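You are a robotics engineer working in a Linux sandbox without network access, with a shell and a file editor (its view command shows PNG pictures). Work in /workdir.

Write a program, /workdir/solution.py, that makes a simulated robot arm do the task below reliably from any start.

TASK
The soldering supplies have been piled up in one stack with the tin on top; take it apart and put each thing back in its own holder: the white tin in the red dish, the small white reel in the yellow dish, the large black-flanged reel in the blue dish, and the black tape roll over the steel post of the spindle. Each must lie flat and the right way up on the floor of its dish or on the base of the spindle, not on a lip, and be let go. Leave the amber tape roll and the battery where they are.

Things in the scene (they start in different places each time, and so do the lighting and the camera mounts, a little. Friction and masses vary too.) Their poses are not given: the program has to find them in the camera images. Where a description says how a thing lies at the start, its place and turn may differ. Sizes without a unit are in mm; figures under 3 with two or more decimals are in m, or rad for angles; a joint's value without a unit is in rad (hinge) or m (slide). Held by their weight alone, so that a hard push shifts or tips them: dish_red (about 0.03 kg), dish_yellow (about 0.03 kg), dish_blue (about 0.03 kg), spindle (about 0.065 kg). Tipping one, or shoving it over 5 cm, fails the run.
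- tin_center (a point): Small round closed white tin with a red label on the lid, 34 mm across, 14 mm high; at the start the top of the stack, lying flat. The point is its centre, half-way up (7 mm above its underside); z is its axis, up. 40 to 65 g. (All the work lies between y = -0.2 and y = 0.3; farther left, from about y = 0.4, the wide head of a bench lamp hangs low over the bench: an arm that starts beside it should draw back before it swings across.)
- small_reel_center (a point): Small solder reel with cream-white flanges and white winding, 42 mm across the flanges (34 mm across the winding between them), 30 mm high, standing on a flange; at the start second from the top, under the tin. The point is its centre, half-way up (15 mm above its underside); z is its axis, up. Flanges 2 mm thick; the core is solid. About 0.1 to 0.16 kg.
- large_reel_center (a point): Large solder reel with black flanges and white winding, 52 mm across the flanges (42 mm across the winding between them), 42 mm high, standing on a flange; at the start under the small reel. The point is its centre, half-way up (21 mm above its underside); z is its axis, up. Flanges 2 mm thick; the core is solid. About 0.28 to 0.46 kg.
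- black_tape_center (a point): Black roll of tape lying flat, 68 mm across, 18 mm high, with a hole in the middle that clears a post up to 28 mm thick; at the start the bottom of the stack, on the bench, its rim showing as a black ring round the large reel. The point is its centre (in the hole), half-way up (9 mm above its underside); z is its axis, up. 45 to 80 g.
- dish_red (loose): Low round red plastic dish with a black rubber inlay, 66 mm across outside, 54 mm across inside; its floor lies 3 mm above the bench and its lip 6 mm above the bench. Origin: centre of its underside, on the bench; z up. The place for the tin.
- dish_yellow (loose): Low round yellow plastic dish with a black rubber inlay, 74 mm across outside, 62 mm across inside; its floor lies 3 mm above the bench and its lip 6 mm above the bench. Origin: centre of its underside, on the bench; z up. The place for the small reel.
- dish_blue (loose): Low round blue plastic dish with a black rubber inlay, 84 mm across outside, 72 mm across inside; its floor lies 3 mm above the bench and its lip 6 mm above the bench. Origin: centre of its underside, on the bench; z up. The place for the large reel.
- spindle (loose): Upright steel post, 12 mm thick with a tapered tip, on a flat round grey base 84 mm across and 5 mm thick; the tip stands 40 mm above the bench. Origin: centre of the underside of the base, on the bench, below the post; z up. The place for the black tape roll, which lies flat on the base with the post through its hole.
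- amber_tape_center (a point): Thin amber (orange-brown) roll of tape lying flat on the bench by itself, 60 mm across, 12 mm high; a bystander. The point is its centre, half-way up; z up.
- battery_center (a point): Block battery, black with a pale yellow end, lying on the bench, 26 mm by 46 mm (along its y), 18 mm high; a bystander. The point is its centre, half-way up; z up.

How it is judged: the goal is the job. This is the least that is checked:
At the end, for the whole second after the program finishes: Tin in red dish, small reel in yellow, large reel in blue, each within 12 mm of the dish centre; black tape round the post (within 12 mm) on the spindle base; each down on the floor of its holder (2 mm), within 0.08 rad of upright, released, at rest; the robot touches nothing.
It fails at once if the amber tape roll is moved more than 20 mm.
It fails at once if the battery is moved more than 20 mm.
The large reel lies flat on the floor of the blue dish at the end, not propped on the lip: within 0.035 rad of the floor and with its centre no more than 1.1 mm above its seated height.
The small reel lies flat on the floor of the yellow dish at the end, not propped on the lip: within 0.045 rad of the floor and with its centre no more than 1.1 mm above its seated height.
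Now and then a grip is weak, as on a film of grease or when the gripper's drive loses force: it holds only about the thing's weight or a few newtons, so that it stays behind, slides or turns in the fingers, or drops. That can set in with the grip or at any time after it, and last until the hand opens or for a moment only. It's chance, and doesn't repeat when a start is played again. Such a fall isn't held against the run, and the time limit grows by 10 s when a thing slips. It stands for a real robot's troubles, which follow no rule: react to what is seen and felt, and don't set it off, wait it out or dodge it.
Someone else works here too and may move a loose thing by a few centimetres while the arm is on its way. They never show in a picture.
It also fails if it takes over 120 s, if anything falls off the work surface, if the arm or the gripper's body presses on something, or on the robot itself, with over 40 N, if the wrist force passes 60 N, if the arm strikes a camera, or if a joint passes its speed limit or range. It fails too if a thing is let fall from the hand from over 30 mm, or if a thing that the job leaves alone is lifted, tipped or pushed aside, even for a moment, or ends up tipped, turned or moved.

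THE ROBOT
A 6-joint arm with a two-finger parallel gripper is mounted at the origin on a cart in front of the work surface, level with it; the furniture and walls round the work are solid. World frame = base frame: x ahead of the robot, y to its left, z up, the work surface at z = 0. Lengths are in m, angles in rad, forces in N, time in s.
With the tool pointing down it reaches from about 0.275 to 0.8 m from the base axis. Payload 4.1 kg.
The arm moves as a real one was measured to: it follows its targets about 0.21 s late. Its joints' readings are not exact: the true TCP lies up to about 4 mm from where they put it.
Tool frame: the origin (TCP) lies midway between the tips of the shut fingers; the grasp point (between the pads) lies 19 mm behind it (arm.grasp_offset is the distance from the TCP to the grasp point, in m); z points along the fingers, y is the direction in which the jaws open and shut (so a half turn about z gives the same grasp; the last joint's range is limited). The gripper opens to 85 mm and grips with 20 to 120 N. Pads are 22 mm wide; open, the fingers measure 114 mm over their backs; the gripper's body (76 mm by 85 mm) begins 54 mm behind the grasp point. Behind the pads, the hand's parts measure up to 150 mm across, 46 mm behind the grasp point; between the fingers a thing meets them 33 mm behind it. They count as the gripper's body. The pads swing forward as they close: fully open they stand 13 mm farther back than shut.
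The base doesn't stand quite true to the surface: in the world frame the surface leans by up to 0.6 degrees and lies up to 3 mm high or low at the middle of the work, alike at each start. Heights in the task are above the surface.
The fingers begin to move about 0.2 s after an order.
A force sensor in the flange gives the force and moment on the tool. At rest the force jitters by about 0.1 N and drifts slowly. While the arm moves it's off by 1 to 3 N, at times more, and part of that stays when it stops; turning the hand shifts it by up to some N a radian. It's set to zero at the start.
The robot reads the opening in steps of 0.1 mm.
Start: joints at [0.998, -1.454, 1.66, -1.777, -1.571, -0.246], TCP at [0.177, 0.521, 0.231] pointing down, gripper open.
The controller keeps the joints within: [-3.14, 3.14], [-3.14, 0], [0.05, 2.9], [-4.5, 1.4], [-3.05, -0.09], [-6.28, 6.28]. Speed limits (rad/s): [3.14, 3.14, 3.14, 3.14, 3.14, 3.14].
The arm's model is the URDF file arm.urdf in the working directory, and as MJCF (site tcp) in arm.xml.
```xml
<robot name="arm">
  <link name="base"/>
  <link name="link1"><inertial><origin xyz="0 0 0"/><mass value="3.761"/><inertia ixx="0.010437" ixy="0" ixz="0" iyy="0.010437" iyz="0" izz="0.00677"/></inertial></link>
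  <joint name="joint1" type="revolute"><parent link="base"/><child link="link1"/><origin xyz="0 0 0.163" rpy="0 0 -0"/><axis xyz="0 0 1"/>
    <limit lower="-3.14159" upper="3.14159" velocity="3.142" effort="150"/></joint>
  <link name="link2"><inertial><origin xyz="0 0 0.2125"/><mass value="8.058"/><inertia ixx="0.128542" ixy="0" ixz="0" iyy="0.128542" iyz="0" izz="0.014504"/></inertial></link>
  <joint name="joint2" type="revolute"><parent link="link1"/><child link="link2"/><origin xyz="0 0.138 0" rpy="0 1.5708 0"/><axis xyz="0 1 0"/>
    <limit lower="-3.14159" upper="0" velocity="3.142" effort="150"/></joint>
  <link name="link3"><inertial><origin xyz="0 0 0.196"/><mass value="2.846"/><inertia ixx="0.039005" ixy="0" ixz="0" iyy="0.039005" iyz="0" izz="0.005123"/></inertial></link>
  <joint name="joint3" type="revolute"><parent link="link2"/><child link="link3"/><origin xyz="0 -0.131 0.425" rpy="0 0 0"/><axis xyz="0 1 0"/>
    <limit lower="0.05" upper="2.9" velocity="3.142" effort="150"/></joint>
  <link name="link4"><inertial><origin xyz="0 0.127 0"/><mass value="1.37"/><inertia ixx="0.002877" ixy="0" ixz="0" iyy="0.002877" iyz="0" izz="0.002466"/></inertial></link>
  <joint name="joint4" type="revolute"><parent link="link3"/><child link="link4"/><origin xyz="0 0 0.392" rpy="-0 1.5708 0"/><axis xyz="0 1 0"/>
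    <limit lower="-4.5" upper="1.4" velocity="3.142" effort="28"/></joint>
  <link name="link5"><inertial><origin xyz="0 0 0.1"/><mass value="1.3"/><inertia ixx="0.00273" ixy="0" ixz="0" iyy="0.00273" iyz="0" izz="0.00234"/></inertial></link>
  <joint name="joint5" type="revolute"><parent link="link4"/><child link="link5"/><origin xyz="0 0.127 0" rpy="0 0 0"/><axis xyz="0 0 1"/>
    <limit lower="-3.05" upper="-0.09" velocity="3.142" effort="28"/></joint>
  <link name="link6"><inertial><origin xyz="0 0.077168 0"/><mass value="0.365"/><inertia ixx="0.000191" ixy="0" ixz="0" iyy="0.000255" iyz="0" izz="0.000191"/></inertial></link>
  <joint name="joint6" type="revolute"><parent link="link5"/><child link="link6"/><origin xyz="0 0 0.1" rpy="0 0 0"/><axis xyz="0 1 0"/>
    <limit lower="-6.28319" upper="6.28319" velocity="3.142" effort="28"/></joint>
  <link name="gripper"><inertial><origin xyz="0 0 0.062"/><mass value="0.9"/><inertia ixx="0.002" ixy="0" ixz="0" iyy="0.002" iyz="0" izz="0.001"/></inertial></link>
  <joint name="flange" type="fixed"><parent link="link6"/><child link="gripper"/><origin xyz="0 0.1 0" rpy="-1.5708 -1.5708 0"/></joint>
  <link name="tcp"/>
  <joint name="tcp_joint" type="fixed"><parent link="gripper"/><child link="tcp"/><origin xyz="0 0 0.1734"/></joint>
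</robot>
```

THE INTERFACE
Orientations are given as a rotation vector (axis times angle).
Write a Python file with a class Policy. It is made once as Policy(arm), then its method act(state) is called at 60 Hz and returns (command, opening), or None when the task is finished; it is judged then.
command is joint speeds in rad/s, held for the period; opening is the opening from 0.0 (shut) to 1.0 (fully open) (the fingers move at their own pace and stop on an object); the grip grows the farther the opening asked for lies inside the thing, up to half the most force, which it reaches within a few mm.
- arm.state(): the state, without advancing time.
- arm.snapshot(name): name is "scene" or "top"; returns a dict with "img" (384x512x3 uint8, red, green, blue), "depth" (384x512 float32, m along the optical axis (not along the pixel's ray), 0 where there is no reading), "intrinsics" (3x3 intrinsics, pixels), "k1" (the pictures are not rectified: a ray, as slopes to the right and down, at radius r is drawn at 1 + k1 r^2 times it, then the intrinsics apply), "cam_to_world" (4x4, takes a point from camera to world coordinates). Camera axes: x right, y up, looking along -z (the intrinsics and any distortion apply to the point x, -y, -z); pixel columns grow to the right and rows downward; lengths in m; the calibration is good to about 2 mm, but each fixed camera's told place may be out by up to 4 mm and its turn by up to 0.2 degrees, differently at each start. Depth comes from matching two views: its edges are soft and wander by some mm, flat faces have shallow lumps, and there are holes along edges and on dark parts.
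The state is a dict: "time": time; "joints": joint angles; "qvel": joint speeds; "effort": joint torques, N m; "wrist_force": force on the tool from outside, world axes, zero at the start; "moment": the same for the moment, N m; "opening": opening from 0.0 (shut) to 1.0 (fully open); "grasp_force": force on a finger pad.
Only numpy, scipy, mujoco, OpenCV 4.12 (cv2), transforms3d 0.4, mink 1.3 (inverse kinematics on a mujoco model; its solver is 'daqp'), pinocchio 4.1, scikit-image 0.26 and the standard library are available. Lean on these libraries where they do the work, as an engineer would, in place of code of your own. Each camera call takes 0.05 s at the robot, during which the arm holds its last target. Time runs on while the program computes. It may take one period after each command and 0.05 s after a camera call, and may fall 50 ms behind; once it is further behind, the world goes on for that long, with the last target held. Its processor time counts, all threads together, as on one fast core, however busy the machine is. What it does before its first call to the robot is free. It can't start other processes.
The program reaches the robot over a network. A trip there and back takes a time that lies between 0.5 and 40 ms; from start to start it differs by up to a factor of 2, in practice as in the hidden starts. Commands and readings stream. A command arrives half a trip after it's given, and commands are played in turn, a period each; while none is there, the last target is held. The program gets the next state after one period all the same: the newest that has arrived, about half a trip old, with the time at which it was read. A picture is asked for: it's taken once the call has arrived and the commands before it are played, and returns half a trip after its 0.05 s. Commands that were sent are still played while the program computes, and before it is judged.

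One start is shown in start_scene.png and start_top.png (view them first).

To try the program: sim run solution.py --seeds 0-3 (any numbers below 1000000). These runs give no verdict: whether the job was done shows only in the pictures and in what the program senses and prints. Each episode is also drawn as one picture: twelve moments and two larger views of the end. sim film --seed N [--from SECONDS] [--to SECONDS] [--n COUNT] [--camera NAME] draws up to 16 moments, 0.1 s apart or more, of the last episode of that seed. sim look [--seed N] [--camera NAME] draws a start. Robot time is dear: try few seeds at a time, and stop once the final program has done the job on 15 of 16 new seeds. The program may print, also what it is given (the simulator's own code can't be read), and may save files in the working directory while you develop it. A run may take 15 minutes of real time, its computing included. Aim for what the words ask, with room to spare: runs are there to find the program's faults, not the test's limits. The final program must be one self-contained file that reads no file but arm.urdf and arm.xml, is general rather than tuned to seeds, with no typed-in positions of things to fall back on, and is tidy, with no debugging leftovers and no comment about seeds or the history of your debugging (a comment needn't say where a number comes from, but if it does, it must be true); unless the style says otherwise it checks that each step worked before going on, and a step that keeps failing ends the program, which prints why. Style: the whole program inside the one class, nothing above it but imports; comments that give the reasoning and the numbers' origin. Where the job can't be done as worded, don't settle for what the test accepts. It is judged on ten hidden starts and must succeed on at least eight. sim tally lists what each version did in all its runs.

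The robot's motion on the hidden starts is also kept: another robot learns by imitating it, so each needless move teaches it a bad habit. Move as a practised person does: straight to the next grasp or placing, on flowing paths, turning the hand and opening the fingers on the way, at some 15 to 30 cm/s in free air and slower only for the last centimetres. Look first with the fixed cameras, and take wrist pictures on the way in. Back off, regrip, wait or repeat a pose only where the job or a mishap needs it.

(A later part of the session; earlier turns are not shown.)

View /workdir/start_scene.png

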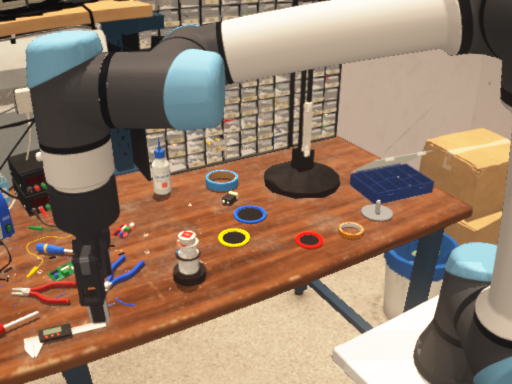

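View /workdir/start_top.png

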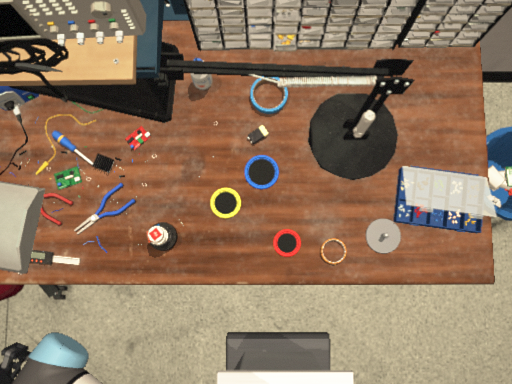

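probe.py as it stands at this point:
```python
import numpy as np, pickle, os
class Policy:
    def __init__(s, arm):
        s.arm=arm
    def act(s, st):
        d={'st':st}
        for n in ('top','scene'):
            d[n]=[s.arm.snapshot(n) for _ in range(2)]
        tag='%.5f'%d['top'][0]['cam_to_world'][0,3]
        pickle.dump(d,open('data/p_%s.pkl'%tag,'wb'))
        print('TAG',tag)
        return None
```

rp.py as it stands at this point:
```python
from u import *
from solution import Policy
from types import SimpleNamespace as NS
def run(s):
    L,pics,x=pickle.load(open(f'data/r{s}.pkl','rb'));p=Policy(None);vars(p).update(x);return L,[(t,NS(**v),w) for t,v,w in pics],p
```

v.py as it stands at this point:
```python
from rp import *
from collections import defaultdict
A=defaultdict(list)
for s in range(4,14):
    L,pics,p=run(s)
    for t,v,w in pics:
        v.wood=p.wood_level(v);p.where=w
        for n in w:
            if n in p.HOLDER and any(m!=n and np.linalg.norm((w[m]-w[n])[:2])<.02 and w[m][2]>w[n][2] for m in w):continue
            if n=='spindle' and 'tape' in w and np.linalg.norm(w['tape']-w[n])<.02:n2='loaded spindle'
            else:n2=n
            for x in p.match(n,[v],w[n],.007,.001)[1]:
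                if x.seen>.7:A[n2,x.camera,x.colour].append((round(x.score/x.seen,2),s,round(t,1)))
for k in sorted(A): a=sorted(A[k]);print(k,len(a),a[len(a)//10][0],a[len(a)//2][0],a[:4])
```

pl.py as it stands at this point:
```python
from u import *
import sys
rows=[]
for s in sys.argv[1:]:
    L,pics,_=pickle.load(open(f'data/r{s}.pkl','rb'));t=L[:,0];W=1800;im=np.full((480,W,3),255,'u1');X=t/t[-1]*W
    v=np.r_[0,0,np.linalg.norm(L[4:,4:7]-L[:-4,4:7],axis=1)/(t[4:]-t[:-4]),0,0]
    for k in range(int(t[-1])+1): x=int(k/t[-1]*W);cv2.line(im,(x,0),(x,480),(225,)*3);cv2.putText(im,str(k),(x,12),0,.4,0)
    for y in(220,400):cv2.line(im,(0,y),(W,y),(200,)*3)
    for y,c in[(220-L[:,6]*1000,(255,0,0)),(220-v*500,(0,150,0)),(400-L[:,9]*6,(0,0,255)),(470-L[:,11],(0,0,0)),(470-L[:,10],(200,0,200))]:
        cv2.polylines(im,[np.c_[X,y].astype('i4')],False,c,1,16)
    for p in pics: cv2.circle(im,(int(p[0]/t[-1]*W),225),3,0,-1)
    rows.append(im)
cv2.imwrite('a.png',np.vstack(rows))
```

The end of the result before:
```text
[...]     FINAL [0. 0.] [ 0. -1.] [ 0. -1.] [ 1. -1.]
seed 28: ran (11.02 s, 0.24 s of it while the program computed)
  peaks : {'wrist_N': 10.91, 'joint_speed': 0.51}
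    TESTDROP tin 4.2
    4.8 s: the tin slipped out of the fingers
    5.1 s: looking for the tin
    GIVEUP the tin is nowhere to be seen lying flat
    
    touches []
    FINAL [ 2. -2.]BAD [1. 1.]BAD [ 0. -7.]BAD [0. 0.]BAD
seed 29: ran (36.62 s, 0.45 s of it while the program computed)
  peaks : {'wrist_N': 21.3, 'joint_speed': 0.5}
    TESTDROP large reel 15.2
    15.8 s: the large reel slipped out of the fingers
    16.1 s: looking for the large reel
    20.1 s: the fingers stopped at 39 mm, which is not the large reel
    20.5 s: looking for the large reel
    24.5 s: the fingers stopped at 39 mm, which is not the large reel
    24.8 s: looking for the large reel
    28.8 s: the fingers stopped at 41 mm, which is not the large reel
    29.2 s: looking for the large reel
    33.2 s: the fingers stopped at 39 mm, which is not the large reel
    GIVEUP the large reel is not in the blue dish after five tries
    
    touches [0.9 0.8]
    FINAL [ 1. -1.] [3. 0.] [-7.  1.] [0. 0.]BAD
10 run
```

```bash
cd /workdir; sim run probe.py --seeds 20 | grep TAG | awk '{system("mv data/p_"$NF".pkl data/s20.pkl")}'
cat > ends.py <<'E'
from rp import *
import sys
R=[]
for a in sys.argv[1:]:
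    s,*t=a.split('@')
    if s[0]=='s': d=load(s[1:]);V=[d[n][0]['img'] for n in('top','scene')]
    else:
        L,pics,p=run(s);t=float(t[0]) if t else 999;V=[min([x for x in pics if x[1].name==n],key=lambda x:abs(x[0]-t))[1].img for n in('top','scene')]
    im=np.hstack([V[0][105:305,120:420],V[1][130:330,130:430]]).copy();cv2.putText(im,a,(3,14),0,.5,(0,255,0));R.append(im)
if len(R)%2:R.append(R[0]*0)
cv2.imwrite('a.png',cv2.resize(np.vstack([np.hstack(R[i:i+2]) for i in range(0,len(R),2)])[...,::-1],None,fx=1.6,fy=1.6,interpolation=2))
E
python3 ends.py s20 23@15.7 23@18.8 24@11 25 26 28 29@17.5 29 21@6
```

View /workdir/a.png

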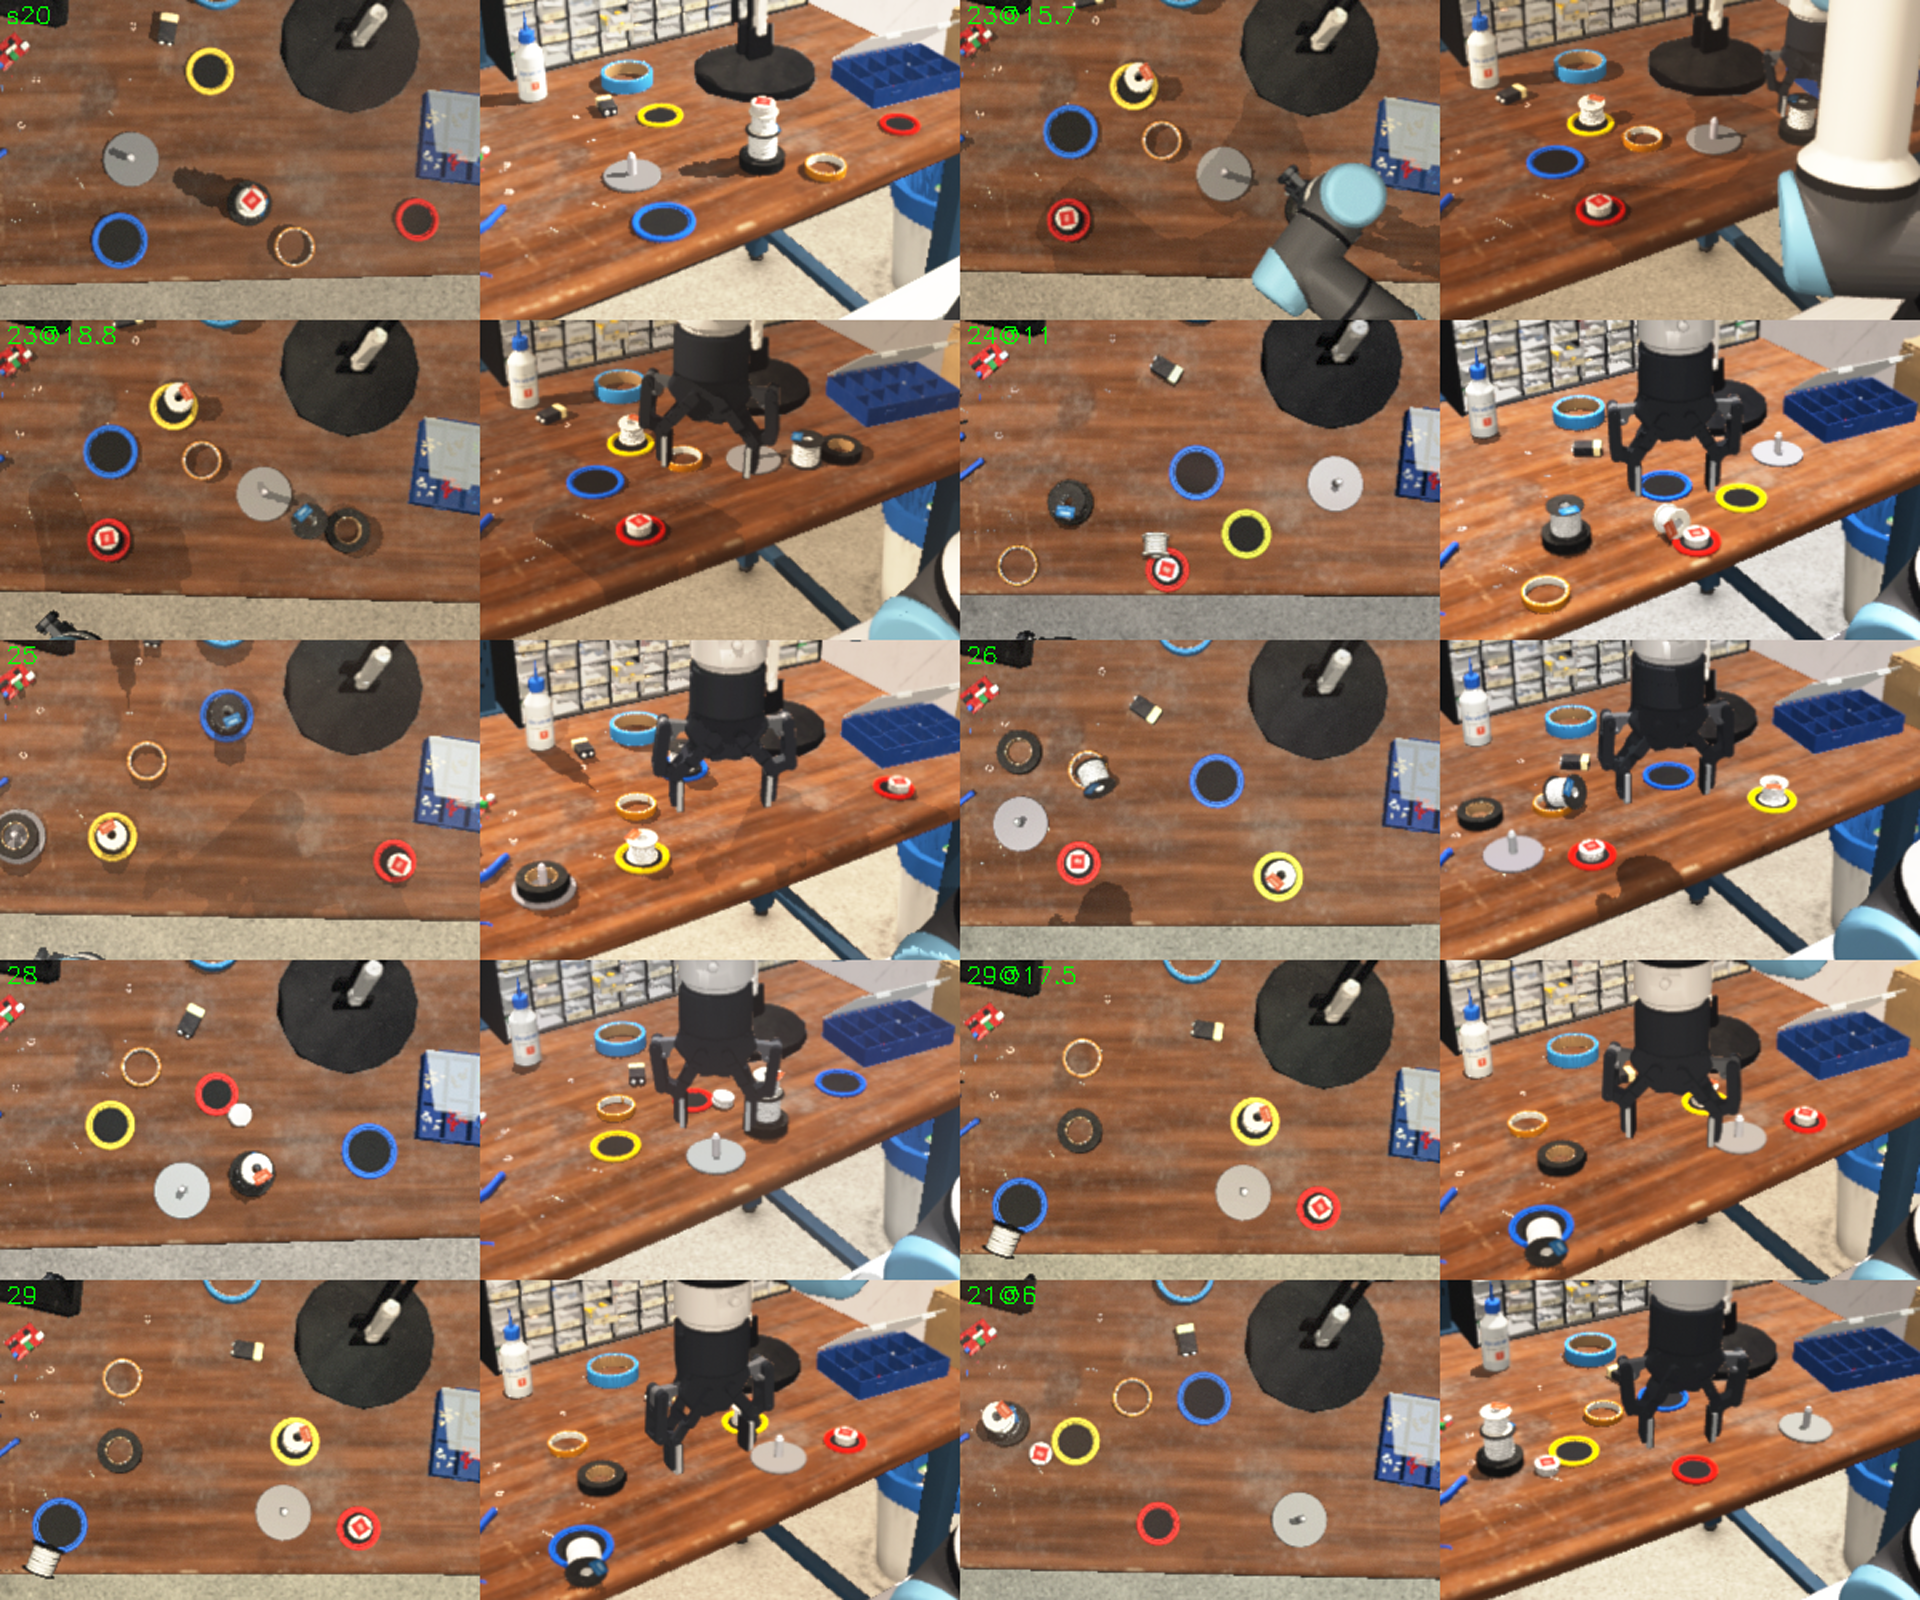

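```bash
cd /workdir; cat > v.py <<'E'
from rp import *
np.set_printoptions(precision=1)
class Arm:
    def snapshot(s,n): return s.d[n][0]
    def state(s): return s.d['st']
a=Arm();a.d=load(20);p=Policy(a);v=p.look('top');print(p.fit_bench(v)*1000,p.fit_bench(p.look('scene'))*1000)
try:p.first_look()
except Exception as e:print(e)
print(p.match('red dish',[v],p.on_bench(p.MIDDLE),p.HALF_AREA,.003),p.locate('red dish',[v],np.array([.43,-.22,0]),.04))
L,pics,p=run(23)
for t,v,w in pics:
    if t<12 and 'small reel' in w: p.where=w;f=p.locate('small reel',[v],w['small reel'],.07);print(round(t,1),v.name,w['small reel']*1000,f.at*1000,round(f.score,2),round(f.seen,2),f.found,v.tcp*1000)
L,pics,p=run(25)
for t,v,w in pics[:10]: print(round(t,1),v.name,w['red dish']*1000,w.get('tin',np.zeros(1))*1000,v.tcp*1000)
E
python3 v.py; python3 pl.py 23 25
```

View /workdir/a.png

```text
[ 3.1 -5.8 -1.3] [ 6.6 -8.7  1.3]
the top camera does not show the red dish
(array([ 0.5,  0.1, -0. ]), [namespace(camera='top', colour='red', share=1.0, score=-2.473360405375047e-11, seen=1.0)]) namespace(at=array([ 0.4, -0.2, -0. ]), score=0.0809999629855156, seen=0.9994388818740845, seen_from_top=0.9994388818740845, found=False, missing=True)
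3.3 scene [ 453.  -165.    60.5] [ 452.  -166.    60.5] 0.73 1.0 True [ 432.8 -147.   129.1]
4.0 top [ 453.  -165.    60.5] [ 450.  -158.    60.5] 0.31 0.4 False [ 452.6 -164.9   95. ]
4.2 scene [ 453.  -165.    60.5] [ 452.  -165.    60.5] 0.71 1.0 True [ 452.9 -165.2   94.6]
6.0 scene [ 453.  -165.    60.5] [ 456.  -169.    60.5] 0.7 0.95 True [433.4 172.4  56.5]
7.0 top [ 453.  -165.    60.5] [ 448.  -158.    60.5] 0.6 0.98 True [431.4 197.1   5.9]
7.0 scene [ 453.  -165.    60.5] [ 455.  -169.    60.5] 0.69 0.94 True [431.7 197.1   5.9]
9.0 scene [ 447.  -158.    60.4] [ 442.  -156.    60.4] 0.69 0.96 True [ 447.7 -130.9  108.7]
9.8 top [ 445.5 -157.4   60.4] [ 502.5 -213.4   61. ] 0.17 0.23 False [ 446.5 -156.3   65.4]
10.0 scene [ 445.5 -157.4   60.4] [ 441.5 -155.4   60.4] 0.59 1.0 True [ 446.7 -156.5   64.9]
Traceback (most recent call last):
  File "/workdir/v.py", line 14, in <module>
    for t,v,w in pics[:10]: print(round(t,1),v.name,w['red dish']*1000,w.get('tin',np.zeros(1))*1000,v.tcp*1000)
                                                    ~^^^^^^^^^^^^
KeyError: 'red dish'
```

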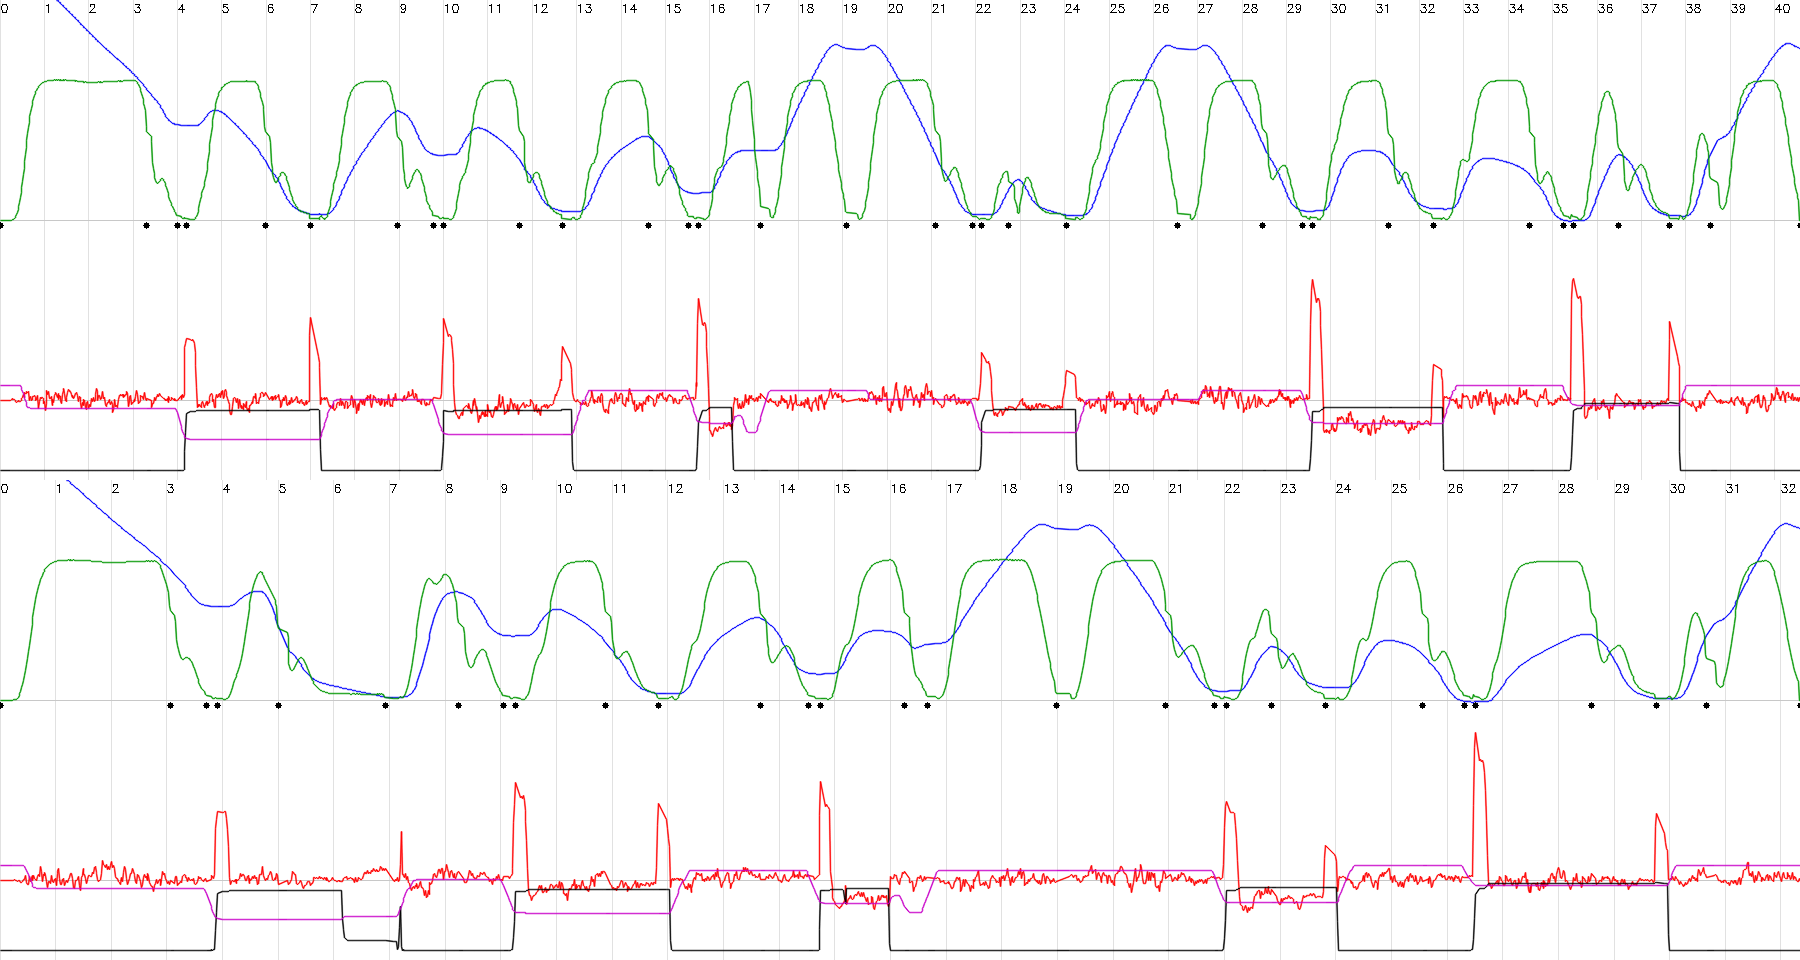

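```bash
cd /workdir; cat > v.py <<'E'
from rp import *
d=load(20);im=d['top'][0]['img'];print(im[242,364:375],im[200,300:303])
R=[]
for s in(23,4,8,10,11,12,25,27):
    L,pics,p=run(s);k=[i for i,x in enumerate(pics) if x[1].name=='top' and 'tin' in x[2] and x[2]['tin'][2]<.02][0];col=[]
    for t,v,w in pics[k:k+3]:
        v.wood=p.wood_level(v);w0=pics[k][2];p.where=w;f=p.locate('small reel',[v],w0['small reel'],.012)
        G=p.grid(w0['small reel']+p.up(.03),.055,.0005);im=cv2.remap(v.img,p.project(v,G)[0],None,2);c=p.colours(v,G)[2]
        o=(f.at-w0['small reel'])*2000+110;m=(np.dstack([np.maximum(c['light'],c['label']),c['light'],c['light']])*255).astype('u1')
        for x in(im,m):cv2.circle(x,(int(o[1]),int(o[0])),42,(0,255,0),1);col.append(x[::-1,::-1])
    R.append(np.vstack(col))
cv2.imwrite('a.png',np.hstack(R)[...,::-1])
E
python3 v.py
```

View /workdir/a.png

```text
[[116  83  59]
 [ 88  64  48]
 [ 96  59  46]
 [152  58  46]
 [213  62  54]
 [228  67  58]
 [187  63  53]
 [ 99  56  47]
 [ 70  60  50]
 [ 70  60  51]
 [ 69  58  51]] [[134  95  71]
 [132  95  72]
 [131  93  72]]
```

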